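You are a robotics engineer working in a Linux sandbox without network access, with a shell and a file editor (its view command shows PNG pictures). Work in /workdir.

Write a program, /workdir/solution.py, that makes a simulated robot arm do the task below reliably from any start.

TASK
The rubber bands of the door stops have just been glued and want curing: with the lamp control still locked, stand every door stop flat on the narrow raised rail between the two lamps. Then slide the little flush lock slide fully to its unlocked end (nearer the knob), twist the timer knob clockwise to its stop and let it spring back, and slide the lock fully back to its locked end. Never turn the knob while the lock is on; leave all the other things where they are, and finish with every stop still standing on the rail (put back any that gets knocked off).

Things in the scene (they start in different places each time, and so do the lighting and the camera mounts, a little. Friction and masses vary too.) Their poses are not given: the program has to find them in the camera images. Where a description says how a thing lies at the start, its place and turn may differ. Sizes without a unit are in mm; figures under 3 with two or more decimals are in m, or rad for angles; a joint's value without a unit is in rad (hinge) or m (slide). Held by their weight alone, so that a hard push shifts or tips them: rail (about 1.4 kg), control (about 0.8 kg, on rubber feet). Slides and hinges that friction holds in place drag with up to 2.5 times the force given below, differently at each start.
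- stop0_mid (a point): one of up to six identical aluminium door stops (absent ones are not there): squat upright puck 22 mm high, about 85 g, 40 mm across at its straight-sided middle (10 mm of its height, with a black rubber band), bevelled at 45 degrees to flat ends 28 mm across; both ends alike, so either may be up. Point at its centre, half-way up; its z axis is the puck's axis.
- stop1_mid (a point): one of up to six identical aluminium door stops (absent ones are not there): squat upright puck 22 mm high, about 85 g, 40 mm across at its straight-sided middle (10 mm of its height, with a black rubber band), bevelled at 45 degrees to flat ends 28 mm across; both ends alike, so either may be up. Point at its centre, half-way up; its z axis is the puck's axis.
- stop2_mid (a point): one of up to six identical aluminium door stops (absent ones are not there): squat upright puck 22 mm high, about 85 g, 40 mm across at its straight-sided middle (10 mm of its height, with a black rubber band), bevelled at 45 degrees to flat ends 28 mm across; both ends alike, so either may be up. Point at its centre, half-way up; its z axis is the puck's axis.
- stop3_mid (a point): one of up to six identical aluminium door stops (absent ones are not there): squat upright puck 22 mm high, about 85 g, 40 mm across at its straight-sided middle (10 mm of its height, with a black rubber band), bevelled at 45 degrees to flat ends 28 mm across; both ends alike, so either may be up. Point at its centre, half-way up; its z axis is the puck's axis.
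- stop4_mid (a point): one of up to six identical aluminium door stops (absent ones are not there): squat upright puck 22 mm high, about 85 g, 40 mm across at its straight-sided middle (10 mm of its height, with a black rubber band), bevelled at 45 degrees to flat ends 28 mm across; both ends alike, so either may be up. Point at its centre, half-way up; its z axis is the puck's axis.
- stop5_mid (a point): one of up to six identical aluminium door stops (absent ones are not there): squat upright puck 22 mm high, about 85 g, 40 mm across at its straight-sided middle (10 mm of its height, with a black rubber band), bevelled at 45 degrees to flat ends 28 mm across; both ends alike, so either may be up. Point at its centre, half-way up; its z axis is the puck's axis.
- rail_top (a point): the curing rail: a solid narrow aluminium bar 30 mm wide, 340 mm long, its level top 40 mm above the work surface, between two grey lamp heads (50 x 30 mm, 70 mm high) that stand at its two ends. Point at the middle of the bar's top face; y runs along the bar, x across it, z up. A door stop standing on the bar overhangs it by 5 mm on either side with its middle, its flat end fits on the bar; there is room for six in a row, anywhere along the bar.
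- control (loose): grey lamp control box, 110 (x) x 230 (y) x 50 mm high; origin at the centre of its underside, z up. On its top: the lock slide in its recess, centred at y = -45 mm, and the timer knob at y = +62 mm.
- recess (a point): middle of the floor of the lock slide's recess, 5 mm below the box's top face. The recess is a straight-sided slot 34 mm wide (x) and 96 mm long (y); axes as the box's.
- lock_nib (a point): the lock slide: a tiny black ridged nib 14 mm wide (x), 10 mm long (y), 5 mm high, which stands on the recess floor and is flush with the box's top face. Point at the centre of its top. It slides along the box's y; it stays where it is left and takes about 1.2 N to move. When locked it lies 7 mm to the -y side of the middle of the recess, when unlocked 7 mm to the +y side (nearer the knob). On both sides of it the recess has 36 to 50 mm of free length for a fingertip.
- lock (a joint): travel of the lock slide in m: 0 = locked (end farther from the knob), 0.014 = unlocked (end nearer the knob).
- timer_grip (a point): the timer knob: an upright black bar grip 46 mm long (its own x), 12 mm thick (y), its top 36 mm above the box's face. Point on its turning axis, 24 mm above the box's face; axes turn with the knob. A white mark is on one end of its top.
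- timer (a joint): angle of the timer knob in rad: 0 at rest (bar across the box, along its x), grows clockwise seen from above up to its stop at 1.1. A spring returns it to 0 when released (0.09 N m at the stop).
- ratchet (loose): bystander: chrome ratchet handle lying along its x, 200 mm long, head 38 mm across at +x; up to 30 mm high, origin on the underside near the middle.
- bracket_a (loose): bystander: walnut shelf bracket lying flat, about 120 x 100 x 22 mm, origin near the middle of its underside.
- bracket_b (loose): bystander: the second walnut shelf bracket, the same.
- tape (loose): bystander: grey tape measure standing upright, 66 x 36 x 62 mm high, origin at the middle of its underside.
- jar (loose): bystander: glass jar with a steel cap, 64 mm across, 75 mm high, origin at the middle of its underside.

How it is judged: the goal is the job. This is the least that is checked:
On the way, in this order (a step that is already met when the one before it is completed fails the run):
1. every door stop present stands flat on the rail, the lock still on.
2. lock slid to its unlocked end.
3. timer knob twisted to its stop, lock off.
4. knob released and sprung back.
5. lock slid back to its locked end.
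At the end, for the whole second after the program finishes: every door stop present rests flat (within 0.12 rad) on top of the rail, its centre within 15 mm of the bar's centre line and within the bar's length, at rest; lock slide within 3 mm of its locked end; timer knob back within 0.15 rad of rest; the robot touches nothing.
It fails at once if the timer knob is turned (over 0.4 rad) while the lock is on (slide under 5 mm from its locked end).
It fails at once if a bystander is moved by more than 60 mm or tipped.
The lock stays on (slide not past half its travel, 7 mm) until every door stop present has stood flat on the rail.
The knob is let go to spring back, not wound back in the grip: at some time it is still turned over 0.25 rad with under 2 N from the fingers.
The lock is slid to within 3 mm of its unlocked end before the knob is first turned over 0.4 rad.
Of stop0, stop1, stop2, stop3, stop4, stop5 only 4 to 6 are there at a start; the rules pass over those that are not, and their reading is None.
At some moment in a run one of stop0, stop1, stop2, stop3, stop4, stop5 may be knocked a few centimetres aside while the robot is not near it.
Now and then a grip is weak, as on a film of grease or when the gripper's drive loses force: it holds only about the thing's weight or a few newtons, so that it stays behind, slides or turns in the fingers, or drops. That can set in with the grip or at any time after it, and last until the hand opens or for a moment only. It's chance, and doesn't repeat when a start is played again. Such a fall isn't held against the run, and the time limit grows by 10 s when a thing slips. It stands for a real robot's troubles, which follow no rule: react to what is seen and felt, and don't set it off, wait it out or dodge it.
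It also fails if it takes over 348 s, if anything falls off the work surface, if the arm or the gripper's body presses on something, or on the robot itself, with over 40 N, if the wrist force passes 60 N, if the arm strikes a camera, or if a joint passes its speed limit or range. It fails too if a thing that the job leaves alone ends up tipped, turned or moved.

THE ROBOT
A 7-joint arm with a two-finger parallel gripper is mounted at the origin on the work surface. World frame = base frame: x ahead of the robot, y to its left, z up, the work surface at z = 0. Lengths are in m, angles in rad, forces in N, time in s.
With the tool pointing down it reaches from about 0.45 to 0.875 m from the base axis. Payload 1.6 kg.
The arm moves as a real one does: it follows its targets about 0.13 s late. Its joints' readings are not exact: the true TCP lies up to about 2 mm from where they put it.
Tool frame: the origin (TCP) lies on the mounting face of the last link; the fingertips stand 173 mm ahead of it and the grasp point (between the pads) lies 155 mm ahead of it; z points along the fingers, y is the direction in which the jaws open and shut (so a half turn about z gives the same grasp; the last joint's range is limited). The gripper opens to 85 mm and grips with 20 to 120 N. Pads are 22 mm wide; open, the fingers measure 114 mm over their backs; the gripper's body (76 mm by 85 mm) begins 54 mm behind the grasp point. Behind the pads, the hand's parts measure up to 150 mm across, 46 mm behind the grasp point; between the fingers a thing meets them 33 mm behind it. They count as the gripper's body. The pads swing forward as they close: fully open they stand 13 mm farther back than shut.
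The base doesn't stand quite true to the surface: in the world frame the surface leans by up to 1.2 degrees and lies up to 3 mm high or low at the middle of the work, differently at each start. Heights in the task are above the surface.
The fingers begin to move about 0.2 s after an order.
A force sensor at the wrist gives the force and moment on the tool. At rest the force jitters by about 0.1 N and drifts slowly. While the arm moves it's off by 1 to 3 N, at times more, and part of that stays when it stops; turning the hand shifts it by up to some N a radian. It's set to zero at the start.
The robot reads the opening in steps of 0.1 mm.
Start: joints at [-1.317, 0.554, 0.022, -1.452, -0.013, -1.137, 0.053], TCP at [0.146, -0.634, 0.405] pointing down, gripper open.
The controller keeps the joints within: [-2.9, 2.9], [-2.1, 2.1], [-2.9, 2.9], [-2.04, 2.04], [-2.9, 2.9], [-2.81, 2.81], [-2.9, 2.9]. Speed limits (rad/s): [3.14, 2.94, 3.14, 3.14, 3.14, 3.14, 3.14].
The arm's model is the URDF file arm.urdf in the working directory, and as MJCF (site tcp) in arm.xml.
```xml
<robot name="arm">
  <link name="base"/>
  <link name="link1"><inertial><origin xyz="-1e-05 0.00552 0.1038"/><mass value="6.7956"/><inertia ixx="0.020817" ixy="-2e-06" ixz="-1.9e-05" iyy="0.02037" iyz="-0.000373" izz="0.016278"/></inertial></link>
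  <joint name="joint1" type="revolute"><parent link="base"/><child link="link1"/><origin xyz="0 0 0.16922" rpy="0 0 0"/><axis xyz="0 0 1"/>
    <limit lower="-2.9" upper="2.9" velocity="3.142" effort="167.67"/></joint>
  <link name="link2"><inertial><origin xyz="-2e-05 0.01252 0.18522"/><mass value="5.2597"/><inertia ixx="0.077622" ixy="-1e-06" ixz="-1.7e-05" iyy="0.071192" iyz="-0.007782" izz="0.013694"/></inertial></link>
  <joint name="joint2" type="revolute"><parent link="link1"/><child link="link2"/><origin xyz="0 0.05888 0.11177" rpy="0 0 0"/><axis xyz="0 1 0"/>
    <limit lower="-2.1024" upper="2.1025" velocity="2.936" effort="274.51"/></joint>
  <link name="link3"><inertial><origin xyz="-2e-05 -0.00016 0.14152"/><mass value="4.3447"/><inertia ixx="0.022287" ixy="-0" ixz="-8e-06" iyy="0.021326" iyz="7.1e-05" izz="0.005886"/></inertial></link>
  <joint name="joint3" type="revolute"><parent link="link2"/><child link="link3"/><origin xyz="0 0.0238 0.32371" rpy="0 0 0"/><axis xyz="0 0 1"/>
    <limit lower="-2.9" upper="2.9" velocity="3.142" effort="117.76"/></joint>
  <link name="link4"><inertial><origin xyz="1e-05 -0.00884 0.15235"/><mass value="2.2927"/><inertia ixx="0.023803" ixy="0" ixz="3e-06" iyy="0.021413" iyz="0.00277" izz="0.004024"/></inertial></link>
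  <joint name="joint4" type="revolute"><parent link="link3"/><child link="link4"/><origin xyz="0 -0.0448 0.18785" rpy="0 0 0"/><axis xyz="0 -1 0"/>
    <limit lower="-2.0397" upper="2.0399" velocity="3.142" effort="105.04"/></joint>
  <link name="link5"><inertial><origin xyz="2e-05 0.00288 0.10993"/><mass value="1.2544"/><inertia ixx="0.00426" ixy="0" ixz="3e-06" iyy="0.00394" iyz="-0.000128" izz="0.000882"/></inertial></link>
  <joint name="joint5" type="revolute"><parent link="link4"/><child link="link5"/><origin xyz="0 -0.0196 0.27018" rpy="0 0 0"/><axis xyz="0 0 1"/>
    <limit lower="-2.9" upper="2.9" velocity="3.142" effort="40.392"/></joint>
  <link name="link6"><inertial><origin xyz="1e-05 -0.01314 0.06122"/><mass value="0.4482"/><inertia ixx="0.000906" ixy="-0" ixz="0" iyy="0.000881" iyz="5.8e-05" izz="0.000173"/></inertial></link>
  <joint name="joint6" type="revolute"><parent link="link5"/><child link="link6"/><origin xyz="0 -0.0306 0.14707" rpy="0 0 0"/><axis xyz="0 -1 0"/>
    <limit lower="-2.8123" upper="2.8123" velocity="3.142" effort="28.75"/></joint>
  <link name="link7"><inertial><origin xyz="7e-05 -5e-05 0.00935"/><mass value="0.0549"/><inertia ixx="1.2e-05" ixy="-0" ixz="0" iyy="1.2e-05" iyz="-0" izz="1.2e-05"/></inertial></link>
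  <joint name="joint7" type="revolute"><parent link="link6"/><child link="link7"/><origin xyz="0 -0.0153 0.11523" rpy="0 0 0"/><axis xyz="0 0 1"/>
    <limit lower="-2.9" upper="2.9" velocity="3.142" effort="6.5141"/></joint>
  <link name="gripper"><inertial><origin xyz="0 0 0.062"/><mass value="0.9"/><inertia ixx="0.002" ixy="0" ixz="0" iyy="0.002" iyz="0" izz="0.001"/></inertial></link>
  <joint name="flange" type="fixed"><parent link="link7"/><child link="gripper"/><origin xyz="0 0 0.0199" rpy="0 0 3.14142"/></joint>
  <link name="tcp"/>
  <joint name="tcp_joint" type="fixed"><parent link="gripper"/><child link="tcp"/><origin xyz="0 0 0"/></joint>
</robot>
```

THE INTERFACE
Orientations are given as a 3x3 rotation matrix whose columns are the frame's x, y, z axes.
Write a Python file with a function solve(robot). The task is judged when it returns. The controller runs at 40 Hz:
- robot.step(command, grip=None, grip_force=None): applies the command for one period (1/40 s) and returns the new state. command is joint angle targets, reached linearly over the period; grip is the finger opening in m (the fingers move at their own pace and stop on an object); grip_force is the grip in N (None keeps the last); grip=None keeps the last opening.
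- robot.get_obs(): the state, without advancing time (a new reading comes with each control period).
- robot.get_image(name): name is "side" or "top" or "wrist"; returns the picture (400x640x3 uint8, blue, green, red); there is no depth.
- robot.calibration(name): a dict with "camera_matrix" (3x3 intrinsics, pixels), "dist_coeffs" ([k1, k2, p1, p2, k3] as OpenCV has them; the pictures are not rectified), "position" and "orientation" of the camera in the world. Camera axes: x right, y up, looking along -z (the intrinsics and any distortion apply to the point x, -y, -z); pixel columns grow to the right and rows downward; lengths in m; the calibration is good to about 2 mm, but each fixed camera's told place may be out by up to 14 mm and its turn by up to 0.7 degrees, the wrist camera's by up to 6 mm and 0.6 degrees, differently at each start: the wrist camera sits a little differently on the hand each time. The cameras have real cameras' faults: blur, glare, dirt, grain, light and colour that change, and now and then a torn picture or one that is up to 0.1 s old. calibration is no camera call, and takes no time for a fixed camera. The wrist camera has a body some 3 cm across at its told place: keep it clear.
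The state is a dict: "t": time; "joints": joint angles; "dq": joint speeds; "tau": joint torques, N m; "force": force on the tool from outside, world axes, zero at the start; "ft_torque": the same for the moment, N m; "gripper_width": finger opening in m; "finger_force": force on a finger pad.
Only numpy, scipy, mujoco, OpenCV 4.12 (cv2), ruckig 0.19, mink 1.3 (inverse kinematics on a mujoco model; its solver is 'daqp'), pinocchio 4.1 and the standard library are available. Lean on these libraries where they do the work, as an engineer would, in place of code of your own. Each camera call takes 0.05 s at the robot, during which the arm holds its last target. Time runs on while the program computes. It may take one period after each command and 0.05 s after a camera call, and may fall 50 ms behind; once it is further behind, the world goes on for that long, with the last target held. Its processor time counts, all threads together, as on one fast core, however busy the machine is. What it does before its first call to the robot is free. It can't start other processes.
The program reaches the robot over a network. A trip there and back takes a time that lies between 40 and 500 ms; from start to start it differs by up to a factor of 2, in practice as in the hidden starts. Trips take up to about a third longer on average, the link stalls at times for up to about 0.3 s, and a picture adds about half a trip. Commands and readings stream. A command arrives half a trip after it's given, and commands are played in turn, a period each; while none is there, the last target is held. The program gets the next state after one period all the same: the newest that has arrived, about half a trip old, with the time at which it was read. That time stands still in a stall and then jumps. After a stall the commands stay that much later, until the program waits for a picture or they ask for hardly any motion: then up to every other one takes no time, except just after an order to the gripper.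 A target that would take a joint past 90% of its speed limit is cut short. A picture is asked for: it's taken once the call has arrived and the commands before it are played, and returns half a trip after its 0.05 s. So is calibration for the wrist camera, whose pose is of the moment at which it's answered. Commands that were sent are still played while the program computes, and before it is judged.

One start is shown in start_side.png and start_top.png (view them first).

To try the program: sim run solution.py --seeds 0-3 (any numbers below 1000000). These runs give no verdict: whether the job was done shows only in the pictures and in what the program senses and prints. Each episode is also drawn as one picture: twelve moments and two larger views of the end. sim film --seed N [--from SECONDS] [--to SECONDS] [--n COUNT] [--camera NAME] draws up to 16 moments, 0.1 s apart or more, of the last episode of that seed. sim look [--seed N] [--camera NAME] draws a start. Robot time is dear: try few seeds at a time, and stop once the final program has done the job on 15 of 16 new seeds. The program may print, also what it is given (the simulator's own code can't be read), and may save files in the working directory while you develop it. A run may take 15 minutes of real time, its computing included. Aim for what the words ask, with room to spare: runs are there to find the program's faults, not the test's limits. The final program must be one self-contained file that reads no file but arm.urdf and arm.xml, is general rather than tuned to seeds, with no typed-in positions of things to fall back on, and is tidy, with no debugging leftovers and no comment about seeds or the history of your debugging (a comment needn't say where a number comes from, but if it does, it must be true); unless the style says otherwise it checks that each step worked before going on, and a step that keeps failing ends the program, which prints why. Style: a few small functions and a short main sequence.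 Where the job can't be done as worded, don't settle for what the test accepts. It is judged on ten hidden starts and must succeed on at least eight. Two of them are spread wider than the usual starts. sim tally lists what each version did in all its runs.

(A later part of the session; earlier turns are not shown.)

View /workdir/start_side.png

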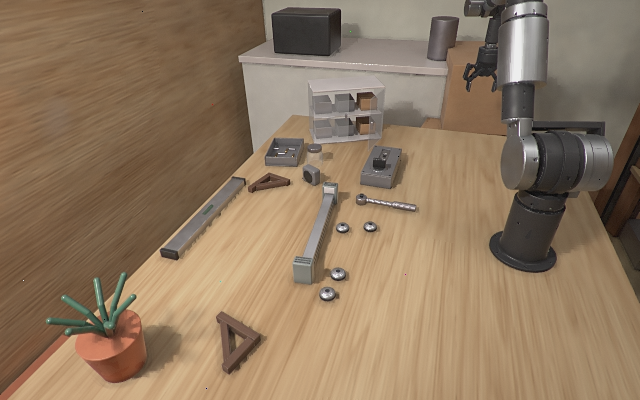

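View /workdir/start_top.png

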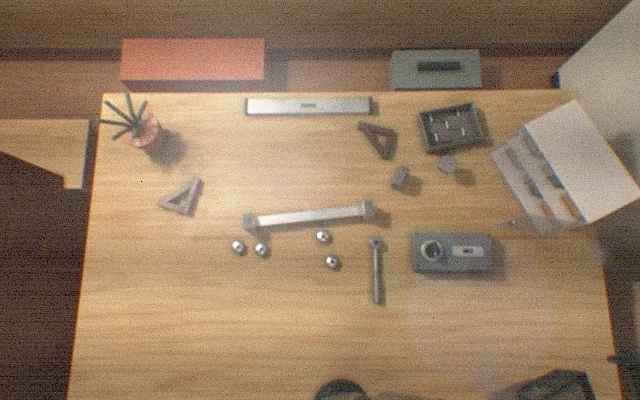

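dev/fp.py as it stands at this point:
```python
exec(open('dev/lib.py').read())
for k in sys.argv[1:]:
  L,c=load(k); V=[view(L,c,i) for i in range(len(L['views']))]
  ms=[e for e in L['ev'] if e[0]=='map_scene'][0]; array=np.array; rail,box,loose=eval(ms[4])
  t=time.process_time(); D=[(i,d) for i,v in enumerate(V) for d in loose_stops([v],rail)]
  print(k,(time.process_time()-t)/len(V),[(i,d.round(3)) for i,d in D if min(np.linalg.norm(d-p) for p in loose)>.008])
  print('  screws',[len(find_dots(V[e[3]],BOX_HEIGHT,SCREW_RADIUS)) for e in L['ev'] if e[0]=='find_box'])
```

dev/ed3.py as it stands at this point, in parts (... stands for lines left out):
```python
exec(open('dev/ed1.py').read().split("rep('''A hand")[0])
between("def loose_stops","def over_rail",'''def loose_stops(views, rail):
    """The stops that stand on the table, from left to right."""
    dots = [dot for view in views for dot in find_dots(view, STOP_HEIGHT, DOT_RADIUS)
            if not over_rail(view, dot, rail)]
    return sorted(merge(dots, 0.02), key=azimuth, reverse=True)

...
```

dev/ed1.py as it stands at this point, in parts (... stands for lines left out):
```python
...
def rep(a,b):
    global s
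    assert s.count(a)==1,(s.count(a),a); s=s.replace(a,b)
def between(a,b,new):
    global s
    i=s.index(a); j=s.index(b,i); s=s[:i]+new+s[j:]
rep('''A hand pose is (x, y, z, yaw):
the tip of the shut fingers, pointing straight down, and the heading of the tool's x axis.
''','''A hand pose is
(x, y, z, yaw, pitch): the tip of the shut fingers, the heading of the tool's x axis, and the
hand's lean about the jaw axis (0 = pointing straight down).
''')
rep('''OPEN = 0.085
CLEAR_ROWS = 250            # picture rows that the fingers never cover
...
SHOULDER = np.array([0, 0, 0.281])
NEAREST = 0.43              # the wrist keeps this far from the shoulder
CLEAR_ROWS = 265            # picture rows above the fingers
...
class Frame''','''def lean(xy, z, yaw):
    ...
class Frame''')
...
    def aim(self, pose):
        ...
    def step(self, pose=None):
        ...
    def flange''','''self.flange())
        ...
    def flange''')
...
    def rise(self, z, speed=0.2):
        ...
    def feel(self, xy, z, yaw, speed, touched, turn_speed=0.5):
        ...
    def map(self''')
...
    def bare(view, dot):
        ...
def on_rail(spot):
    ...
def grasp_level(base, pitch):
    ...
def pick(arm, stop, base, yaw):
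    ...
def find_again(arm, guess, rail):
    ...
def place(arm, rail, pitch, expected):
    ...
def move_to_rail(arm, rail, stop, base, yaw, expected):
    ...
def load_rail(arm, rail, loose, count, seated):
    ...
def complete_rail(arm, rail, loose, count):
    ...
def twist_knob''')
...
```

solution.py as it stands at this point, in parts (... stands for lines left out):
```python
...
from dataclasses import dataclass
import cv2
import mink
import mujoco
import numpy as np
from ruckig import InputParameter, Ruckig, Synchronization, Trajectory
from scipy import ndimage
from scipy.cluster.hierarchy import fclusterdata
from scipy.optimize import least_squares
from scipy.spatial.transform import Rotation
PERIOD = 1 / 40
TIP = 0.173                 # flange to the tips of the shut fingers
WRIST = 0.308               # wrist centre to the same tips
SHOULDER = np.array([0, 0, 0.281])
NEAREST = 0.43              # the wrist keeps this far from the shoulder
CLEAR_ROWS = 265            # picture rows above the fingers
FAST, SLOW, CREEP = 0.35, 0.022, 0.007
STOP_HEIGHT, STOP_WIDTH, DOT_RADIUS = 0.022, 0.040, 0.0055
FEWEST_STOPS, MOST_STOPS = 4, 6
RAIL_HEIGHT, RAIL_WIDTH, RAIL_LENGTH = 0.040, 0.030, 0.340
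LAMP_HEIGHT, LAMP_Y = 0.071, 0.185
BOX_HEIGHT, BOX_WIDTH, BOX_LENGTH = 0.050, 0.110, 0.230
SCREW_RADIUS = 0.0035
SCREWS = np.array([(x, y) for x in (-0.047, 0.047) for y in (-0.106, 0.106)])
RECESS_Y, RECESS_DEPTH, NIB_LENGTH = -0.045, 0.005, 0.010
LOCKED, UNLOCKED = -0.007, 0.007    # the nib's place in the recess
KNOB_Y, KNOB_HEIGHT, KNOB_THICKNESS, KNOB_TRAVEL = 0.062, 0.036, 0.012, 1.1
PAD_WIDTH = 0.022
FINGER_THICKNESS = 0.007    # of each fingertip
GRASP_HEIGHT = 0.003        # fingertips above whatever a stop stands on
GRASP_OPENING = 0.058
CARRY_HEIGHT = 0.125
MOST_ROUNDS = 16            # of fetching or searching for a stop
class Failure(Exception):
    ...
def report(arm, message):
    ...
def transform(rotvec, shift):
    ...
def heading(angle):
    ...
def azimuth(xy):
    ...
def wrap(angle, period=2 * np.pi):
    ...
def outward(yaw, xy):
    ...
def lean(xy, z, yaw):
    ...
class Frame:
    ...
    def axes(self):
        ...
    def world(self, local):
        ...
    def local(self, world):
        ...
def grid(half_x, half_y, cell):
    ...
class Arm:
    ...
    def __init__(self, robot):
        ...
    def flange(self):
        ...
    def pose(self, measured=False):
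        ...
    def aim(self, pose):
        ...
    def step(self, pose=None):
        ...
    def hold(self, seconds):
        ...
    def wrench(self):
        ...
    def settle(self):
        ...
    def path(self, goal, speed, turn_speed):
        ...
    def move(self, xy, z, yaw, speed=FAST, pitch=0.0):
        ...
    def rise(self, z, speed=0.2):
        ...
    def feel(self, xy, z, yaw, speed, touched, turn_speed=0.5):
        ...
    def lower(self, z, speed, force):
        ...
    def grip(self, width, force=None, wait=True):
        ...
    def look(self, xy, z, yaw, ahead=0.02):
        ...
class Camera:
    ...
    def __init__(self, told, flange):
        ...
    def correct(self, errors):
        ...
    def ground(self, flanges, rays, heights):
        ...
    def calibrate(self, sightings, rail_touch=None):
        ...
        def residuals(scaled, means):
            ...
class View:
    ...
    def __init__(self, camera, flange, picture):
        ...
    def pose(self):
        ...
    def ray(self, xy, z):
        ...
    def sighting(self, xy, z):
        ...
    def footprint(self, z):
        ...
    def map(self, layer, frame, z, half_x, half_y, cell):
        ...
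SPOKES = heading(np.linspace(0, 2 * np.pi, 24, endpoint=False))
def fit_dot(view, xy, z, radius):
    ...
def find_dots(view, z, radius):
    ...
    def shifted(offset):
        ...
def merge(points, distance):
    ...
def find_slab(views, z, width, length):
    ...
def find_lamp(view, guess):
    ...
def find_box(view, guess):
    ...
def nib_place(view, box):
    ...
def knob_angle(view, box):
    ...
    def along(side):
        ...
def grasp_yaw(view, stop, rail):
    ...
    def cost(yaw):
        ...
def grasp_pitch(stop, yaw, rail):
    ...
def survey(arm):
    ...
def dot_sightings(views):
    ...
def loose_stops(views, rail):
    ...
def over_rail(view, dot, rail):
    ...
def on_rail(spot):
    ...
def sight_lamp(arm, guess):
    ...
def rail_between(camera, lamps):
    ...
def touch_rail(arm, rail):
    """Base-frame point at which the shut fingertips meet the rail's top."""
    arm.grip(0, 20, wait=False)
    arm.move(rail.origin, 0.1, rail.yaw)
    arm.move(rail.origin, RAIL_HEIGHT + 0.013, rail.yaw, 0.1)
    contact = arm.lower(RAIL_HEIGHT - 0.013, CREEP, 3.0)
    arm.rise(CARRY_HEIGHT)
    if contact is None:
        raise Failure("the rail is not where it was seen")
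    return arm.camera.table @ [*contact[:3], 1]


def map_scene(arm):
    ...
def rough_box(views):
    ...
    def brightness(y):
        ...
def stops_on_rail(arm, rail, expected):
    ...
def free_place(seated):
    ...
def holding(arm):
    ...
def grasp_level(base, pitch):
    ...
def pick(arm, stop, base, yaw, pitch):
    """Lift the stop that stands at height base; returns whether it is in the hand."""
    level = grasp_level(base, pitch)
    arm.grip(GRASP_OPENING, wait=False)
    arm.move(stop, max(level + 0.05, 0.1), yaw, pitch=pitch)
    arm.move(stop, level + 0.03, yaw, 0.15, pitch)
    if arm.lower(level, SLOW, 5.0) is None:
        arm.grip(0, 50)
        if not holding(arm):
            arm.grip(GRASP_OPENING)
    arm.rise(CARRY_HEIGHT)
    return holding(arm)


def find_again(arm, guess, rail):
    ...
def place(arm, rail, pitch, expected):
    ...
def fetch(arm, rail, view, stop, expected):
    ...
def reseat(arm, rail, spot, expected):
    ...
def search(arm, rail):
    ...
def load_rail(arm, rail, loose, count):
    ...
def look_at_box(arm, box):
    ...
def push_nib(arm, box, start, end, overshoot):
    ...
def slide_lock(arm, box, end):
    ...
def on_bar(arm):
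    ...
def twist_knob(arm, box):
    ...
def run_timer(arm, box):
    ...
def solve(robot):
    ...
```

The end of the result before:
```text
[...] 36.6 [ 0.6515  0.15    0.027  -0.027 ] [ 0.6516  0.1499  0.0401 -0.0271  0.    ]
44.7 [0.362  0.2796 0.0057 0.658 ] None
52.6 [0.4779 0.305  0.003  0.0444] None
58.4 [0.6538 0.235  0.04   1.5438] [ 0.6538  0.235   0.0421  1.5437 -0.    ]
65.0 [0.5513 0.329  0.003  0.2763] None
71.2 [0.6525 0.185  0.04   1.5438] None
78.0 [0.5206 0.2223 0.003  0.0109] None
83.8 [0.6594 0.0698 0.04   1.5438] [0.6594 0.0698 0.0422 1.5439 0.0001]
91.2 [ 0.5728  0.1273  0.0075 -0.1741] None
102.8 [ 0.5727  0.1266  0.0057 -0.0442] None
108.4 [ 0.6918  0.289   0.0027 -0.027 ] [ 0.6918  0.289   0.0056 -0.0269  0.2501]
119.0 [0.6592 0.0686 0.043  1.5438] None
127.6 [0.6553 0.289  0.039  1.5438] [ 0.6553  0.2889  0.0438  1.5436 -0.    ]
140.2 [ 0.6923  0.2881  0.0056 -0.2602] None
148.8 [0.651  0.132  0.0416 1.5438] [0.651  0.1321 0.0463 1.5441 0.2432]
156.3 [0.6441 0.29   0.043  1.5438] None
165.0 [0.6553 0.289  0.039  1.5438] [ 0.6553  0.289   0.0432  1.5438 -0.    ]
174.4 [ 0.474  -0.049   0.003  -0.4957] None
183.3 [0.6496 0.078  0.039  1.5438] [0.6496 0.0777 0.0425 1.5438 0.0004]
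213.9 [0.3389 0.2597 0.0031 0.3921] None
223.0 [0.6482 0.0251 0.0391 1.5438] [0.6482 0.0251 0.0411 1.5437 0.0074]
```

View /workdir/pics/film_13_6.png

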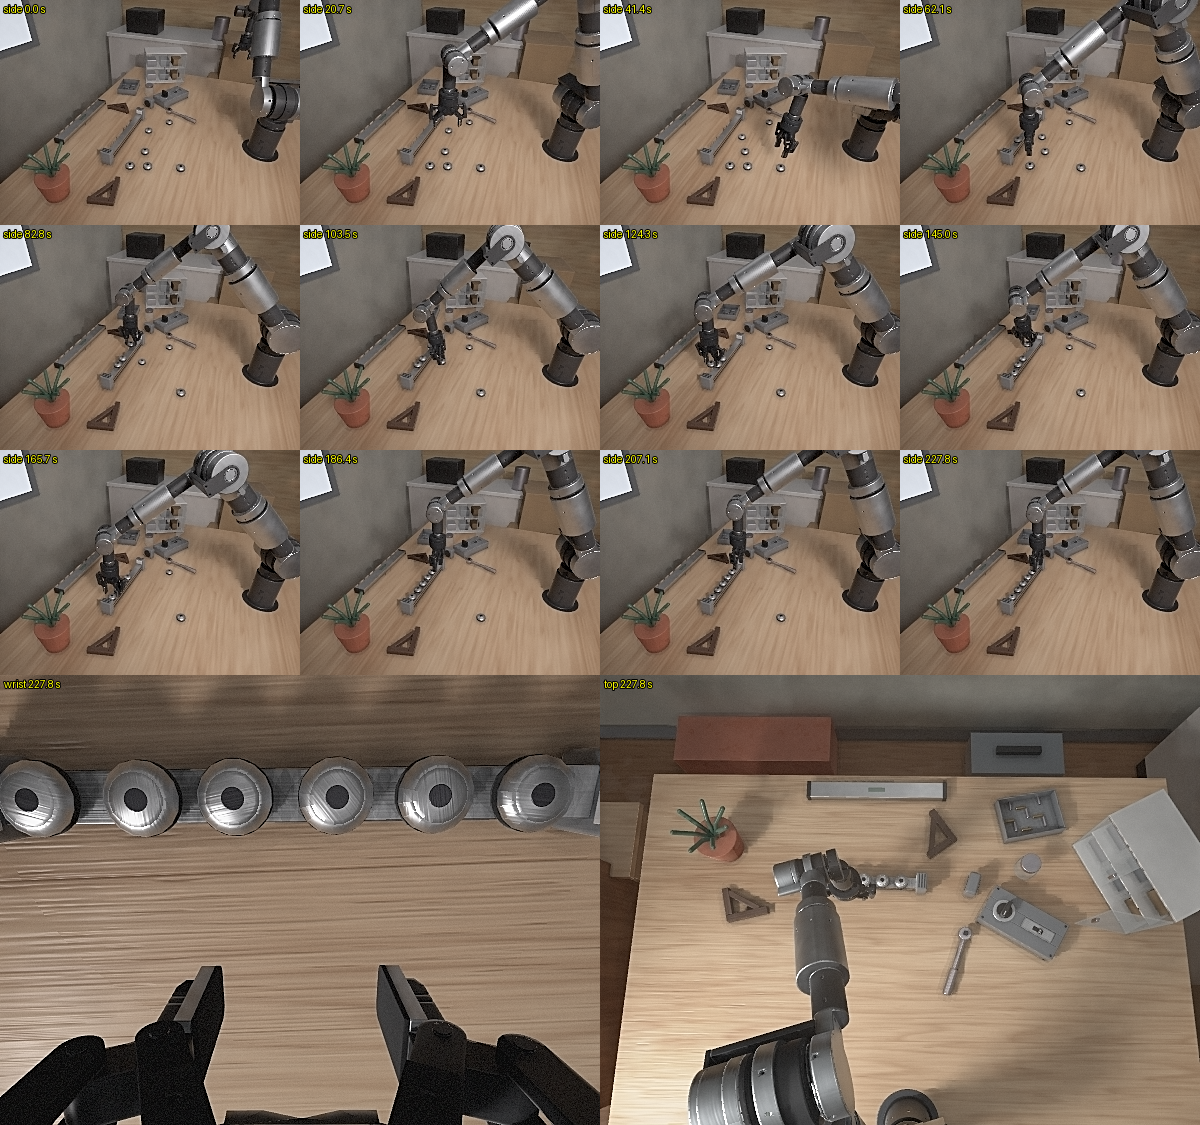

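```bash
cd /workdir; python -c "
exec(open('dev/lib.py').read())
L,c=load(37242)
for t in L['trace'][::2]:
    if 91<t[0]<93: print('%.2f'%t[0],(tip(c,t[1])*1e3).round(1),(tip(c,t[2])*1e3).round(1),t[3][:3].round(1),round(t[4]*1e3,1),round(t[5],1))
sheet(L,[28,29,30,31],cols=2)
"
```

```text
91.04 [ 572.8  127.3    7.5 -174.1] [ 572.7  127.3    7.3 -174.1] [-3.5 -0.   1.5] 58.0 0.0
91.09 [ 572.8  127.3    7.5 -174.1] [ 572.7  127.3    7.3 -174.1] [-3.4 -0.1  1.3] 58.0 0.0
91.14 [ 572.8  127.3    7.5 -174.1] [ 572.7  127.3    7.3 -174.1] [-3.5 -0.2  1.5] 58.0 0.0
91.22 [ 572.8  127.3    7.5 -174.1] [ 572.7  127.3    7.3 -174.1] [-3.4 -0.2  1.4] 58.0 0.0
91.26 [ 572.8  127.3    7.5 -174.1] [ 572.7  127.3    7.3 -174.1] [-3.4 -0.1  1.4] 58.0 0.0
91.32 [ 572.8  127.3    7.5 -174.1] [ 572.7  127.3    7.3 -174.1] [-3.4 -0.1  1.3] 58.0 0.0
91.37 [ 572.8  127.3    7.5 -174.1] [ 572.7  127.3    7.3 -174.1] [-3.4 -0.1  1.4] 58.0 0.0
91.42 [ 572.8  127.3    7.5 -174.1] [ 572.7  127.3    7.3 -174.1] [-3.4 -0.1  1.3] 58.0 0.0
91.47 [ 572.8  127.3    7.5 -174.1] [ 572.7  127.3    7.3 -174.1] [-3.4 -0.1  1.3] 55.6 0.0
91.52 [ 572.8  127.3    7.5 -174.1] [ 572.7  127.3    7.3 -174. ] [-3.5 -0.1  1.4] 48.5 0.0
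91.57 [ 572.8  127.3    7.5 -174.1] [ 572.7  127.3    7.3 -174.1] [-3.4 -0.1  1.4] 41.1 0.1
91.62 [ 572.8  127.3    7.5 -174.1] [ 572.8  127.2    7.7 -174.1] [-1.4  0.6 14. ] 37.2 48.7
91.67 [ 572.8  127.3    7.5 -174.1] [ 572.8  127.2    7.7 -174.2] [-2.7  0.5  8.2] 37.2 49.4
91.72 [ 572.8  127.3    7.5 -174.1] [ 572.8  127.2    7.7 -174.2] [-2.6  0.2  8.3] 37.2 49.4
91.76 [ 572.8  127.3    7.5 -174.1] [ 572.8  127.2    7.7 -174.2] [-1.9 -0.5  4.3] 37.2 50.2
91.82 [ 572.8  127.3    8.  -174.1] [ 572.8  127.2    7.7 -174.2] [-3.1 -0.3  4.4] 37.2 50.2
91.87 [ 572.8  127.3   10.1 -174.1] [ 573.   127.2    7.5 -174.2] [-3.5 -0.5  0.6] 39.2 9.5
91.88 [ 572.8  127.3   14.5 -174.1] [ 573.   127.2    7.5 -174.2] [-3.4 -0.3  1.1] 39.4 6.6
91.96 [ 572.8  127.3   21.3 -174.1] [ 573.   127.2    7.5 -174.3] [-3.3 -0.   1. ] 39.8 2.1
92.02 [ 572.8  127.3   30.2 -174.1] [ 573.   127.2    7.5 -174.2] [-3.2 -0.2  1.1] 39.8 2.1
92.07 [ 572.8  127.3   40.  -174.1] [ 573.   127.2    7.6 -174.2] [-3.1  0.1  0.9] 39.8 2.1
92.12 [ 572.8  127.3   50.  -174.1] [ 572.7  127.2    8.3 -174.2] [-3.2  0.5  0.2] 39.8 1.5
92.17 [ 572.8  127.3   60.  -174.1] [ 572.1  127.2   10.6 -174.7] [-3.3  0.2  0.7] 39.4 1.0
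92.22 [ 572.8  127.3   70.  -174.1] [ 571.5  127.2   15.1 -175.1] [-2.3  0.5  0.9] 39.2 1.6
92.27 [ 572.8  127.3   80.  -174.1] [ 571.   127.3   22.  -175.5] [-2.6 -0.2  0.7] 33.3 0.0
92.31 [ 572.8  127.3   90.  -174.1] [ 570.9  127.4   29.4 -175.5] [-4.3  0.  -0. ] 26.6 0.0
92.37 [ 572.8  127.3   99.9 -174.1] [ 571.7  127.4   41.4 -174.9] [-3.4  1.5  1.1] 17.3 0.0
92.42 [ 572.8  127.3  109.1 -174.1] [ 572.5  127.5   52.1 -174.4] [-4.9  0.5  1.3] 9.2 0.0
92.47 [ 572.8  127.3  116.5 -174.1] [ 572.9  127.6   62.8 -174. ] [-4.   1.   0.9] 1.4 0.0
92.52 [ 572.8  127.3  121.5 -174.1] [ 573.1  127.6   73.1 -173.8] [-1.   0.4  2.3] 0.0 0.0
92.57 [ 572.8  127.3  124.1 -174.1] [ 573.1  127.6   83.2 -173.8] [-3.2 -0.1  1.8] 0.0 0.0
92.62 [ 572.8  127.3  124.9 -174.1] [ 573.1  127.7   93.2 -173.7] [-4.1  0.3  0.7] 0.0 0.0
92.67 [ 572.8  127.3  125.  -174.1] [ 573.1  127.7  102.7 -173.6] [-4.7  0.8  0.7] 0.0 0.0
92.74 [ 572.8  127.3  125.  -174.1] [ 573.4  127.7  115.  -173.3] [-3.9  0.6  2. ] 0.0 0.0
92.79 [ 572.7  127.1  125.  -173.3] [ 573.6  127.7  120.8 -173.1] [-3.6  0.   1.8] 0.0 0.0
92.84 [ 572.1  126.4  124.8 -170.5] [ 573.6  127.7  124.1 -173.1] [-3.8 -0.3  2.2] 0.0 0.0
92.87 [ 570.8  125.   124.5 -164.4] [ 573.5  127.6  124.9 -173.2] [-3.1 -0.5  0.7] 0.0 0.0
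92.87 [ 568.9  122.8  124.  -154.9] [ 573.5  127.6  124.9 -173.2] [-3.1 -0.5  0.7] 0.0 0.0
92.99 [ 566.2  119.9  123.3 -141.9] [ 573.   127.4  125.5 -173.4] [-2.9 -0.3  0.9] 0.0 0.0
```

```bash
cd /workdir; cat > dev/ed4.py <<'E'
exec(open('dev/ed1.py').read().split("rep('''A hand")[0])
rep("    arm.rise(CARRY_HEIGHT)\n    return holding(arm)\n",'''    # Lifting along the hand's axis takes the stop out from under any that overhang the rail.
    away = (CARRY_HEIGHT - level) * np.tan(pitch) * heading(yaw)
    arm.move(stop + away, CARRY_HEIGHT, yaw, 0.2, pitch)
    return holding(arm)
''')
open('solution.py','w').write(s)
t=open('dev/stage.py').read(); t=t[t.index('def put'):]
i=t.index("    put(arm,rail,loose[0]"); j=t.index("    report(arm,'staged')")
t=t[:i]+'''    loose.sort(key=lambda p:-np.linalg.norm(p))
    put(arm,rail,loose[0],rail.world([-.0365,.06]),0,a,-.25)
    put(arm,rail,loose[1],rail.world([0,.085]),.04,a+np.pi/2)
    put(arm,rail,loose[2],rail.world([0,.035]),.04,a+np.pi/2)
    put(arm,rail,loose[3],np.array([.27,.18]),0,.59,.38)
'''+t[j:].replace('[],6','[],4')
open('dev/stage.py','w').write(s+t)
E
python dev/ed4.py; sim run dev/stage.py --seeds 11;  cat solution.py
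```

```text
seed 11: ran (160.86 s, 1.79 s of it while the program computed)
  peaks (forces smoothed over 0.04 s; joint_speed as a share of its limit): {'wrist_N': 16.76, 'joint_speed': 0.67}
  printed:
    4
     88.1 s: staged
     96.5 s: stops on the rail: 2
    105.0 s: stops on the rail: 2
    121.5 s: stops on the rail: 3
    140.9 s: stops on the rail: 3
    159.4 s: stops on the rail: 4
    4
    log 31396 errors [  1.8357 -15.9993   6.6428   1.4641  -3.9775  -5.8837  -6.2304  -6.0251  -1.9069]
seed 11 drawn, picture: /workdir/pics/film_14_11.png
1 run
"""Stand the door stops on the curing rail, then unlock, run and relock the lamp timer.

Everything is found with the wrist camera. Positions are in the table frame (z = 0 on the work
surface), which is estimated together with the camera's mount. A hand pose is
(x, y, z, yaw, pitch): the tip of the shut fingers, the heading of the tool's x axis, and the
hand's lean about the jaw axis (0 = pointing straight down).
"""
from dataclasses import dataclass

import cv2
import mink
import mujoco
import numpy as np
from ruckig import InputParameter, Ruckig, Synchronization, Trajectory
from scipy import ndimage
from scipy.cluster.hierarchy import fclusterdata
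from scipy.optimize import least_squares
from scipy.spatial.transform import Rotation

PERIOD = 1 / 40
TIP = 0.173                 # flange to the tips of the shut fingers
WRIST = 0.308               # wrist centre to the same tips
SHOULDER = np.array([0, 0, 0.281])
NEAREST = 0.43              # the wrist keeps this far from the shoulder
CLEAR_ROWS = 265            # picture rows above the fingers
FAST, SLOW, CREEP = 0.35, 0.022, 0.007

STOP_HEIGHT, STOP_WIDTH, DOT_RADIUS = 0.022, 0.040, 0.0055
FEWEST_STOPS, MOST_STOPS = 4, 6
RAIL_HEIGHT, RAIL_WIDTH, RAIL_LENGTH = 0.040, 0.030, 0.340
LAMP_HEIGHT, LAMP_Y = 0.071, 0.185
BOX_HEIGHT, BOX_WIDTH, BOX_LENGTH = 0.050, 0.110, 0.230
SCREW_RADIUS = 0.0035
SCREWS = np.array([(x, y) for x in (-0.047, 0.047) for y in (-0.106, 0.106)])
RECESS_Y, RECESS_DEPTH, NIB_LENGTH = -0.045, 0.005, 0.010
LOCKED, UNLOCKED = -0.007, 0.007    # the nib's place in the recess
KNOB_Y, KNOB_HEIGHT, KNOB_THICKNESS, KNOB_TRAVEL = 0.062, 0.036, 0.012, 1.1

PAD_WIDTH = 0.022
FINGER_THICKNESS = 0.007    # of each fingertip
GRASP_HEIGHT = 0.003        # fingertips above whatever a stop stands on
GRASP_OPENING = 0.058
CARRY_HEIGHT = 0.125
MOST_ROUNDS = 16            # of fetching or searching for a stop


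class Failure(Exception):
    """A step that could not be done; the message says why."""


def report(arm, message):
    print(f"{arm.state['t']:5.1f} s: {message}")


# ---------------------------------------------------------------- geometry

def transform(rotvec, shift):
    matrix = np.eye(4)
    matrix[:3, :3] = Rotation.from_rotvec(rotvec).as_matrix()
    matrix[:3, 3] = shift
    return matrix


def heading(angle):
    return np.stack([np.cos(angle), np.sin(angle)], axis=-1)


def azimuth(xy):
    return np.arctan2(xy[1], xy[0])


def wrap(angle, period=2 * np.pi):
    return (angle + period / 2) % period - period / 2


def outward(yaw, xy):
    """Of yaw and yaw + pi, which give the same grasp, the one facing away from the base."""
    return azimuth(xy) + wrap(yaw - azimuth(xy), np.pi)


def lean(xy, z, yaw):
    """The pitch that the hand needs to reach a point close to the base."""
    radius = np.sqrt(max(NEAREST ** 2 - (z + WRIST - SHOULDER[2]) ** 2, 0))
    lever = WRIST * max(np.cos(yaw - azimuth(xy)), 0.5)
    return np.arcsin(np.clip((radius - np.linalg.norm(xy)) / lever, 0, 0.5))


@dataclass
class Frame:
    """A place and heading on the table."""
    origin: np.ndarray
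    yaw: float = 0.0

    def axes(self):
        return heading(np.array([self.yaw, self.yaw + np.pi / 2]))

    def world(self, local):
        return self.origin + np.asarray(local) @ self.axes()

    def local(self, world):
        return (np.asarray(world) - self.origin) @ self.axes().T


def grid(half_x, half_y, cell):
    """Local coordinates of the cells of a map: x along its columns, y along its rows."""
    nx, ny = round(half_x / cell), round(half_y / cell)
    return np.meshgrid(np.arange(-nx, nx + 1) * cell, np.arange(-ny, ny + 1) * cell)


# ---------------------------------------------------------------- the arm

class Arm:
    """Straight-line motion, the gripper and the wrist camera."""

    def __init__(self, robot):
        self.robot = robot
        self.state = robot.get_obs()
        model = mujoco.MjModel.from_xml_path("arm.xml")
        self.commanded = mink.Configuration(model, np.array(self.state["joints"]))
        self.measured = mink.Configuration(model)
        self.hand_task = mink.FrameTask("tcp", "site", 1.0, 0.3)
        self.elbow_task = mink.PostureTask(model, cost=[0, 0, 0.02, 0, 0, 0, 0])
        self.limits = [mink.ConfigurationLimit(model, min_distance_from_limits=0.03),
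                       mink.VelocityLimit(model, {f"joint{i}": 2.2 for i in range(1, 8)})]
        self.camera = Camera(robot.calibration("wrist"), self.flange())
        self.aim(self.pose())

    def flange(self):
        """Measured flange pose in the base frame."""
        self.measured.update(np.array(self.state["joints"]))
        return self.measured.get_transform_frame_to_world("tcp", "site").as_matrix()

    def pose(self, measured=False):
        flange = self.flange() if measured else \
            self.commanded.get_transform_frame_to_world("tcp", "site").as_matrix()
        hand = np.linalg.inv(self.camera.table) @ flange
        tip = hand[:3, 3] + TIP * hand[:3, 2]
        yaw = azimuth(tip) + wrap(azimuth(hand[:, 0]) - azimuth(tip))
        return np.array([*tip, yaw, -np.arcsin(hand[2, 0])])

    def aim(self, pose):
        hand = transform([0, 0, pose[3]], pose[:3]) @ transform([0, pose[4], 0], [0, 0, 0]) \
            @ transform([np.pi, 0, 0], [0, 0, TIP])
        self.hand_task.set_target(mink.SE3.from_matrix(self.camera.table @ hand))
        # Swinging the elbow aside lets the wrist come closer to the base.
        span = np.linalg.norm(pose[:3] - WRIST * hand[:3, 2] - SHOULDER)
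        swivel = np.clip((span - 0.58) / 0.14, -1.2, 0)
        self.elbow_task.set_target(np.array([0, 0, swivel, 0, 0, 0, 0]))

    def step(self, pose=None):
        if pose is not None:
            self.aim(pose)
        for _ in range(2):
            speed = mink.solve_ik(self.commanded, [self.hand_task, self.elbow_task],
                                  PERIOD / 2, "daqp", 1e-6, limits=self.limits)
            self.commanded.integrate_inplace(speed, PERIOD / 2)
        self.state = self.robot.step(self.commanded.q.copy())

    def hold(self, seconds):
        """Stay put; returns the mean force and moment."""
        readings = []
        for _ in range(round(seconds / PERIOD)):
            self.step()
            readings.append(self.wrench())
        return np.mean(readings, axis=0)

    def wrench(self):
        return np.concatenate([self.state["force"], self.state["ft_torque"]])

    def settle(self):
        for _ in range(60):
            self.step()
            lag = np.abs(self.pose(measured=True) - self.pose())
            if lag[:3].max() < 0.0012 and lag[3] < 0.006 and np.abs(self.state["dq"]).max() < 0.015:
                return

    def path(self, goal, speed, turn_speed):
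        request = InputParameter(5)
        request.current_position = list(self.pose())
        request.target_position = list(goal)
        request.max_velocity = [speed] * 3 + [turn_speed, 0.5]
        request.max_acceleration = [1.0] * 3 + [5.0, 2.0]
        request.max_jerk = [8.0] * 3 + [40.0, 16.0]
        request.synchronization = Synchronization.Phase
        trajectory = Trajectory(5)
        Ruckig(5).calculate(request, trajectory)
        times = np.arange(PERIOD, trajectory.duration + 2 * PERIOD, PERIOD)
        return [np.array(trajectory.at_time(min(t, trajectory.duration))[0]) for t in times]

    def move(self, xy, z, yaw, speed=FAST, pitch=0.0):
        for pose in self.path([*xy, z, yaw, pitch], speed, 1.7):
            self.step(pose)

    def rise(self, z, speed=0.2):
        pose = self.pose()
        self.move(pose[:2], max(z, pose[2]), pose[3], speed, pose[4])

    def feel(self, xy, z, yaw, speed, touched, turn_speed=0.5):
        """Move until touched(change of the wrench); returns the pose of the touch, or None."""
        self.settle()
        rest = self.hold(0.1)
        path = self.path([*xy, z, yaw, self.pose()[4]], speed, turn_speed)
        path += [path[-1]] * 14     # the arm and the readings lag behind the targets
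        while path:
            before = self.state["t"]
            self.step(path.pop(0))
            while self.state["t"] == before:    # the link has stalled: don't go on blind
                self.step()
            if touched(self.wrench() - rest):
                contact = self.pose(measured=True)
                self.step(contact)
                return contact
        return None

    def lower(self, z, speed, force):
        pose = self.pose()
        return self.feel(pose[:2], z, pose[3], speed, lambda wrench: wrench[2] > force)

    def grip(self, width, force=None, wait=True):
        """Order a finger opening, and wait until the fingers are there or have met something."""
        self.state = self.robot.step(self.commanded.q.copy(), grip=width, grip_force=force)
        widths = []
        while wait and len(widths) < 80:
            self.step()
            widths.append(self.state["gripper_width"])
            stalled = len(widths) > 8 and abs(widths[-1] - widths[-6]) < 0.0003
            if abs(widths[-1] - width) < 0.0015 or (stalled and self.state["finger_force"] > 5):
                break

    def look(self, xy, z, yaw, ahead=0.02):
        """Take a picture with the camera a little ahead of the point xy."""
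        tip = xy + (ahead - self.camera.mount[0, 3]) * heading(yaw)
        self.move(tip, z, yaw, pitch=lean(tip, z, yaw))
        self.settle()
        pictures = [self.robot.get_image("wrist") for _ in range(3)]
        self.step()
        return View(self.camera, self.flange(), np.median(pictures, axis=0))


# ---------------------------------------------------------------- the camera

class Camera:
    """The wrist camera's lens, its mount on the flange and the table's pose in the base frame."""

    def __init__(self, told, flange):
        self.matrix = np.array(told["camera_matrix"])
        self.distortion = np.array(told["dist_coeffs"])
        pose = np.eye(4)
        pose[:3, :3] = np.array(told["orientation"]) * [1, -1, -1]
        pose[:3, 3] = told["position"]
        self.told_mount = np.linalg.inv(flange) @ pose
        self.correct(np.zeros(9))

    def correct(self, errors):
        self.errors = errors
        self.mount = self.told_mount @ transform(errors[:3], errors[3:6])
        middle = np.array([0.6, 0, 0])
        self.table = transform([*errors[6:8], 0], middle + [0, 0, errors[8]]) \
            @ transform([0, 0, 0], -middle)

    def ground(self, flanges, rays, heights):
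        """Where viewing rays meet the level planes at the given heights."""
        poses = np.linalg.inv(self.table) @ flanges @ self.mount
        origins = poses[..., :3, 3]
        directions = (poses[..., :3, :3] @ rays[..., None])[..., 0]
        reach = (heights - origins[..., 2]) / directions[..., 2]
        return (origins + reach[..., None] * directions)[..., :2]

    def calibrate(self, sightings, rail_touch=None):
        """Fit mount and table so that all sightings (flange, ray, height) of a mark agree."""
        flanges, rays, heights = map(np.array, zip(*sightings))
        spread = np.array([0.007] * 3 + [0.004] * 3 + [0.015] * 2 + [0.003])

        def residuals(scaled, means):
            self.correct(scaled * spread)
            points = self.ground(flanges, rays, heights)
            terms = [scaled, (points - means @ points).ravel() / 0.0006]
            if rail_touch is not None:
                height = (np.linalg.inv(self.table) @ rail_touch)[2]
                terms.append([(height - RAIL_HEIGHT) / 0.0003])
            return np.concatenate(terms)

        for radius in (0.03, 0.01, 0.004):
            marks = np.column_stack([self.ground(flanges, rays, heights), 10 * heights])
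            labels = fclusterdata(marks, radius, "distance", method="average")
            same = labels[:, None] == labels
            fit = least_squares(residuals, self.errors / spread, loss="soft_l1", f_scale=2.0,
                                args=(same / same.sum(axis=1, keepdims=True),))
            self.correct(fit.x * spread)


class View:
    """A wrist picture as two layers: log brightness, and 'wood' (1 on the table, 0 on grey)."""

    def __init__(self, camera, flange, picture):
        self.camera, self.flange = camera, flange
        picture = picture[:CLEAR_ROWS].astype(np.float32)
        smooth = cv2.medianBlur(picture, 3)
        hot = (picture - smooth).max(axis=2, keepdims=True) > 40
        self.sharp = np.log(picture.mean(axis=2) + 5)
        picture = np.where(hot, smooth, picture) + 5
        self.light = np.log(picture.mean(axis=2))
        colour = cv2.GaussianBlur(picture, (0, 0), 1.2)
        yellow = np.log(colour[..., 1] / colour[..., 0])
        self.wood = np.clip(yellow / np.percentile(yellow, 70), 0, 1).astype(np.float32)

    def pose(self):
        return np.linalg.inv(self.camera.table) @ self.flange @ self.camera.mount

    def ray(self, xy, z):
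        return (np.linalg.inv(self.pose()) @ [*xy, z, 1])[:3]

    def sighting(self, xy, z):
        return self.flange, self.ray(xy, z), z

    def footprint(self, z):
        """Frame and half sizes of the rectangle around all that is in view at height z."""
        rows, columns = self.light.shape
        corners = np.array([(u, v, 1) for u in (0, columns) for v in (0, rows)])
        rays = corners @ np.linalg.inv(self.camera.matrix).T
        frame = Frame(np.zeros(2), azimuth(self.pose()[:, 0]))
        points = frame.local(self.camera.ground(self.flange, rays, z))
        low, high = points.min(axis=0), points.max(axis=0)
        return Frame(frame.world((low + high) / 2), frame.yaw), *(high - low) / 2

    def map(self, layer, frame, z, half_x, half_y, cell):
        """A layer seen from straight above on the plane at height z; NaN where out of view."""
        nx, ny = round(half_x / cell), round(half_y / cell)
        plane = np.zeros((4, 3))
        plane[:2, :2] = frame.axes().T * cell
        plane[:, 2] = [*frame.world([-nx * cell, -ny * cell]), z, 1]
        to_camera = (np.linalg.inv(self.pose()) @ plane)[:3]
        columns, rows = cv2.initUndistortRectifyMap(
            self.camera.matrix, self.camera.distortion, np.linalg.inv(to_camera), np.eye(3),
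            (2 * nx + 1, 2 * ny + 1), cv2.CV_32FC1)
        return cv2.remap(layer, columns, rows, cv2.INTER_LINEAR, borderValue=np.nan)


# ---------------------------------------------------------------- finding things
< truncated lines 354-479 >
...g(0.004)))], np.pi)


def grasp_yaw(view, stop, rail):
    """The hand's heading that keeps the fingers farthest from whatever is around the stop."""
    cell, half = 0.002, 0.09
    cells = np.dstack(grid(half, half, cell))
    wood = view.map(view.wood, Frame(stop), STOP_HEIGHT, half, half, cell)
    taken = np.nan_to_num(np.clip((0.7 - wood) / 0.3, 0, 1), nan=0.2)
    taken[np.linalg.norm(cells, axis=2) < STOP_WIDTH / 2 + 0.004] = 0
    x, y = np.abs(rail.local(stop + cells)).transpose(2, 0, 1)
    taken[(x < RAIL_WIDTH / 2) & (y < LAMP_Y)] = 2
    taken[(x < 0.025) & (np.abs(y - LAMP_Y) < 0.015)] = 4

    def cost(yaw):
        across, along = np.abs(Frame(np.zeros(2), yaw).local(cells)).transpose(2, 0, 1)
        fingers = np.hypot(np.maximum(across - 0.013, 0), np.maximum(np.abs(along - 0.037) - 0.008, 0))
        knuckles = (across < 0.022) & (along > 0.045) & (along < 0.075)
        weight = np.exp(-(fingers / 0.008) ** 2) + 0.08 * knuckles
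        return (taken * weight).sum() + 2 * abs(yaw - azimuth(stop))

    swing = np.pi / 2 if np.linalg.norm(stop) > NEAREST - 0.01 else 1.0     # leave room to lean
    return min(azimuth(stop) + np.linspace(-swing, swing, 25), key=cost)


def grasp_pitch(stop, yaw, rail):
    """The lean that keeps the knuckles off a rail close by, or that the reach calls for."""
    x, y = rail.local(stop)
    if abs(x) < 0.048 and abs(y) < LAMP_Y + 0.03:
        return 0.25 * np.sign(x) * np.cos(yaw - rail.yaw)
    return lean(stop, 0, yaw)


# ---------------------------------------------------------------- mapping the scene

def survey(arm):
    """Pictures that cover the ring of table within reach in front of the robot."""
    near = [(0.50, angle) for angle in (-0.8, -0.2, 0.4, 1.0)]
    far = [(0.77, angle) for angle in (0.95, 0.52, 0.1, -0.34)]
    return [arm.look(radius * heading(angle), 0.32, angle) for radius, angle in near + far]


def dot_sightings(views):
    marks = ((STOP_HEIGHT, DOT_RADIUS), (BOX_HEIGHT, SCREW_RADIUS))
    return [view.sighting(dot, z) for view in views for z, radius in marks
            for dot in find_dots(view, z, radius)]


def loose_stops(views, rail):
    """The stops that stand on the table, from left to right."""
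    dots = [dot for view in views for dot in find_dots(view, STOP_HEIGHT, DOT_RADIUS)
            if not over_rail(view, dot, rail)]
    return sorted(merge(dots, 0.02), key=azimuth, reverse=True)


def over_rail(view, dot, rail):
    """Whether a dot found at table height is really that of a stop on the rail."""
    flange, ray, _ = view.sighting(dot, STOP_HEIGHT)
    return on_rail(rail.local(view.camera.ground(flange, ray, RAIL_HEIGHT + STOP_HEIGHT)))


def on_rail(spot):
    return abs(spot[0]) < RAIL_WIDTH / 2 + 0.002 and abs(spot[1]) < RAIL_LENGTH / 2


def sight_lamp(arm, guess):
    for z in (0.14, 0.18, 0.11):
        view = arm.look(guess.origin, z, guess.yaw, ahead=0.01)
        lamp = find_lamp(view, guess)
        if lamp is not None:
            return view.sighting(lamp, LAMP_HEIGHT)
    raise Failure("cannot find a lamp at the end of the rail")


def rail_between(camera, lamps):
    right, left = (camera.ground(*lamp) for lamp in lamps)
    return Frame((left + right) / 2, azimuth(left - right) - np.pi / 2)


def touch_rail(arm, rail):
    """Base-frame point at which the shut fingertips meet the rail's top."""
    arm.grip(0, 20, wait=False)
    arm.move(rail.origin, 0.1, rail.yaw)
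    arm.move(rail.origin, RAIL_HEIGHT + 0.013, rail.yaw, 0.1)
    contact = arm.lower(RAIL_HEIGHT - 0.013, CREEP, 3.0)
    arm.rise(CARRY_HEIGHT)
    if contact is None:
        raise Failure("the rail is not where it was seen")
    return arm.camera.table @ [*contact[:3], 1]


def map_scene(arm):
    """Calibrate camera and table; returns the rail, the box (roughly) and the loose stops."""
    camera = arm.camera
    views = survey(arm)
    rail = find_slab(views, RAIL_HEIGHT, RAIL_WIDTH, 2 * LAMP_Y + 0.03)
    stops = loose_stops(views, rail)
    if not stops:
        raise Failure("no door stop in sight")
    middle = min(stops, key=lambda stop: np.linalg.norm(stop - np.mean(stops, axis=0)))
    middle = max(np.linalg.norm(middle), NEAREST + 0.04) * heading(azimuth(middle))
    turned = [arm.look(middle, z, azimuth(middle) + turn)
              for z, turn in ((0.24, -1.5), (0.12, -1.5), (0.12, 1.5), (0.24, 1.5))]
    sightings = dot_sightings(views + turned)
    camera.calibrate(sightings)

    rail = find_slab(views, RAIL_HEIGHT, RAIL_WIDTH, 2 * LAMP_Y + 0.03)
    lamps = [sight_lamp(arm, Frame(rail.world([0, y]), rail.yaw)) for y in (-LAMP_Y, LAMP_Y)]
    camera.calibrate(sightings, touch_rail(arm, rail_between(camera, lamps)))
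    rail = rail_between(camera, lamps)
    return rail, rough_box(views), loose_stops(views + turned, rail)


def rough_box(views):
    """The box's frame, its y towards the end with the dark knob."""
    box = find_slab(views, BOX_HEIGHT, BOX_WIDTH, BOX_LENGTH)

    def brightness(y):
        spot = Frame(box.world([0, y]))
        return np.nanmedian([view.map(view.light, spot, BOX_HEIGHT + 0.01, 0.016, 0.016, 0.002)
                             for view in views])

    return box if brightness(KNOB_Y) < brightness(-KNOB_Y) else Frame(box.origin, box.yaw + np.pi)


# ---------------------------------------------------------------- the door stops

def stops_on_rail(arm, rail, expected):
    """Rail coordinates of the stops on it; looks from more places if some seem to be missing."""
    spots = []
    for y, z in ((0, CARRY_HEIGHT + 0.01), (0.08, CARRY_HEIGHT), (-0.08, CARRY_HEIGHT)):
        view = arm.look(rail.world([0, y]), z, rail.yaw, ahead=0.01)
        dots = map(rail.local, find_dots(view, RAIL_HEIGHT + STOP_HEIGHT, DOT_RADIUS))
        spots = merge(spots + [dot for dot in dots if on_rail(dot)], 0.02)
        if len(spots) >= expected:
            break
    return spots


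def free_place(seated):
    """The first place along the rail with good room on both sides, else the roomiest."""
    end = (RAIL_LENGTH - STOP_WIDTH) / 2
    places = np.arange(end, -end, -0.001)
    room = np.min([end - np.abs(places)] + [np.abs(places - y) - STOP_WIDTH for _, y in seated], axis=0)
    if room.max() < 0.002:
        raise Failure("no room left on the rail")
    return places[np.minimum(room, 0.011).argmax()]


def holding(arm):
    return abs(arm.state["gripper_width"] - STOP_WIDTH) < 0.005


def grasp_level(base, pitch):
    """Fingertip height for a stop standing at height base; a leaning pad's corner dips."""
    return base + GRASP_HEIGHT + PAD_WIDTH / 2 * abs(np.sin(pitch))


def pick(arm, stop, base, yaw, pitch):
    """Lift the stop that stands at height base; returns whether it is in the hand."""
    level = grasp_level(base, pitch)
    arm.grip(GRASP_OPENING, wait=False)
    arm.move(stop, max(level + 0.05, 0.1), yaw, pitch=pitch)
    arm.move(stop, level + 0.03, yaw, 0.15, pitch)
    if arm.lower(level, SLOW, 5.0) is None:
        arm.grip(0, 50)
        if not holding(arm):
            arm.grip(GRASP_OPENING)
    # Lifting along the hand's axis takes the stop out from under any that overhang the rail.
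    away = (CARRY_HEIGHT - level) * np.tan(pitch) * heading(yaw)
    arm.move(stop + away, CARRY_HEIGHT, yaw, 0.2, pitch)
    return holding(arm)


def find_again(arm, guess, rail):
    """A close view of a stop that may have been knocked aside, and its place (None if gone)."""
    arm.grip(GRASP_OPENING, wait=False)
    for z in (0.11, 0.26, 0.12, 0.13):
        view = arm.look(guess, z, azimuth(guess), ahead=0.03)
        stops = [stop for stop in loose_stops([view], rail) if np.linalg.norm(stop - guess) < 0.13]
        if stops:
            stop = min(stops, key=lambda stop: np.linalg.norm(stop - guess))
            if z < 0.2 and np.linalg.norm(stop - guess) < 0.015:
                return view, stop
            guess = stop
        elif z > 0.2:
            break
    return view, None


def place(arm, rail, pitch, expected):
    """Stand the held stop on a free part of the rail, the jaws across it."""
    taken = stops_on_rail(arm, rail, expected)
    level = grasp_level(RAIL_HEIGHT, pitch)
    while holding(arm):
        taken.append((0, free_place(taken)))
        spot = rail.world(taken[-1])
        yaw = outward(rail.yaw + np.pi / 2, spot)
        arm.move(spot, level + 0.05, yaw, pitch=pitch)
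        arm.move(spot, level + 0.027, yaw, 0.12, pitch)
        if holding(arm):
            # Feel the way down: the stop may have slid in the fingers, or the place be taken.
            contact = arm.lower(level - 0.004, 1.5 * CREEP, 3.0)
            if contact is None or contact[2] < level + 0.017:
                arm.grip(GRASP_OPENING)
        arm.rise(CARRY_HEIGHT)


def fetch(arm, rail, view, stop, expected):
    """Bring a stop from the table to the rail; returns whether it got lifted."""
    yaw = grasp_yaw(view, stop, rail)
    pitch = grasp_pitch(stop, yaw, rail)
    lifted = pick(arm, stop, 0, yaw, pitch)
    if lifted:
        place(arm, rail, pitch, expected)
    return lifted


def reseat(arm, rail, spot, expected):
    """Bring a stop that stands near the rail's edge back to its centre line."""
    stop = rail.world(spot)
    if pick(arm, stop, RAIL_HEIGHT, outward(rail.yaw + np.pi / 2, stop), 0.0):
        place(arm, rail, 0.0, expected)


def search(arm, rail):
    """Stops on the table: beside the rail, or failing that anywhere."""
    return loose_stops([arm.look(rail.origin, 0.28, rail.yaw)], rail) or loose_stops(survey(arm), rail)


def load_rail(arm, rail, loose, count):
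    """Stand the loose stops on the rail, and any that go missing; returns how many it holds.

    count is the number of stops that the rail should hold already.
    """
    seated = stops_on_rail(arm, rail, count)
    count = min(max(count, len(seated) + len(loose), FEWEST_STOPS), MOST_STOPS)
    for _ in range(MOST_ROUNDS):
        expected = len(seated)
        astray = [spot for spot in seated if abs(spot[0]) > 0.007]
        if astray:
            reseat(arm, rail, astray[0], expected - 1)
        elif loose:
            guess = loose.pop(0)
            view, stop = find_again(arm, guess, rail)
            if stop is None or np.linalg.norm(stop - guess) > 0.015:
                count = max(count - 1, FEWEST_STOPS)    # it has moved, and may be listed twice
            if stop is not None and fetch(arm, rail, view, stop, expected):
                expected += 1
            elif stop is not None:
                loose.append(stop)
        elif len(seated) >= count:
            return len(seated)
        else:
            loose = search(arm, rail) or search(arm, rail)
            if not loose and len(stops_on_rail(arm, rail, count)) < count:
                raise Failure(f"{count - len(seated)} of {count} stops cannot be found standing flat")
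        seated = stops_on_rail(arm, rail, expected)
        count = max(count, expected, len(seated))
        report(arm, f"stops on the rail: {len(seated)}")
    raise Failure(f"after many tries only {len(seated)} of {count} stops stand on the rail")


# ---------------------------------------------------------------- the lamp control

def look_at_box(arm, box):
    """A picture of the whole top of the box, and the box's frame in it."""
    for z in (0.13, 0.16, 0.14, 0.19):
        view = arm.look(box.world([0, -0.015]), z, outward(box.yaw, box.origin), ahead=0.025)
        found = find_box(view, box)
        if found is not None:
            return view, found
    raise Failure("cannot make out the control box")


def push_nib(arm, box, start, end, overshoot):
    """Put the shut fingertips in the recess behind the nib and push it to the end."""
    sense = np.sign(end)
    yaw = outward(box.yaw, box.origin)
    behind = RECESS_Y - sense * (NIB_LENGTH / 2 + FINGER_THICKNESS)
    entry = box.world([0, behind + start - sense * 0.006])
    floor = BOX_HEIGHT - RECESS_DEPTH
    arm.move(entry, 0.11, yaw)
    arm.move(entry, floor + 0.009, yaw, 0.12)
    contact = arm.lower(floor - 0.007, CREEP, 3.0)
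    if contact is not None:
        z = contact[2] + 0.0015
        forward = sense * box.axes()[1]
        arm.move(entry, z, yaw)
        arm.feel(box.world([0, behind + end + sense * overshoot]), z, yaw, CREEP,
                 lambda wrench: -wrench[:2] @ forward > 4.5)
        arm.move(arm.pose()[:2] - 0.004 * forward, z, yaw, SLOW)
    arm.rise(0.11)


def slide_lock(arm, box, end):
    """Slide the lock to one of its ends; returns the box's frame as last seen."""
    arm.grip(0, 40, wait=False)
    for attempt in range(5):
        view, box = look_at_box(arm, box)
        nib = nib_place(view, box)
        report(arm, f"lock at {1e3 * (nib - LOCKED):.1f} mm")
        if abs(nib - end) < 0.0007 + 0.00025 * attempt:
            return box
        if attempt < 4:
            push_nib(arm, box, nib, end, 0.0015 + 0.001 * attempt)
    raise Failure("the lock slide does not reach its end")


def on_bar(arm):
    """Whether the pads lie flat on the knob's bar, so that it turns with the hand."""
    return abs(arm.state["gripper_width"] - KNOB_THICKNESS) < 0.002


def twist_knob(arm, box):
    """Twist the knob clockwise and let go; returns whether its stop was felt."""
    knob, z = box.world([0, KNOB_Y]), BOX_HEIGHT + 0.018
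    yaw = outward(box.yaw, box.origin)
    arm.grip(0.04, wait=False)
    arm.move(knob, 0.12, yaw)
    arm.move(knob, BOX_HEIGHT + KNOB_HEIGHT + 0.006, yaw, 0.12)
    at_stop = False
    if arm.lower(z, SLOW, 6.0) is None:
        arm.grip(0, 30)
    if on_bar(arm):
        arm.feel(knob, z, yaw - KNOB_TRAVEL + 0.07, SLOW, lambda wrench: wrench[5] > 0.3, 0.7)
        contact = arm.feel(knob, z, yaw - KNOB_TRAVEL - 0.1, SLOW, lambda wrench: wrench[5] > 0.1, 0.08)
        at_stop = contact is not None and yaw - contact[3] > KNOB_TRAVEL - 0.04 and on_bar(arm)
        arm.hold(0.3)
    arm.grip(0.07)
    arm.rise(0.13)
    return at_stop


def run_timer(arm, box):
    for _ in range(4):
        at_stop = twist_knob(arm, box)
        _, box = look_at_box(arm, box)
        view = arm.look(box.world([0, KNOB_Y]), 0.13, outward(box.yaw, box.origin), ahead=0.005)
        angle = knob_angle(view, box)
        report(arm, f"knob's stop felt: {at_stop}, now at {angle:.2f} rad")
        if at_stop and abs(angle) < 0.15:
            return box
    raise Failure("the timer knob does not go to its stop and back")


def solve(robot):
    arm = Arm(robot)
    try:
        rail, box, loose = map_scene(arm)
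        count = load_rail(arm, rail, loose, 0)
        count = load_rail(arm, rail, loose_stops(survey(arm), rail), count)    # none overlooked?
        box = slide_lock(arm, box, UNLOCKED)
        box = run_timer(arm, box)
        slide_lock(arm, box, LOCKED)
        load_rail(arm, rail, [], count)     # none knocked off meanwhile?
        print(f"done: {count} stops on the rail, timer run, lock on")
    except Failure as failure:
        print("giving up:", failure)
```

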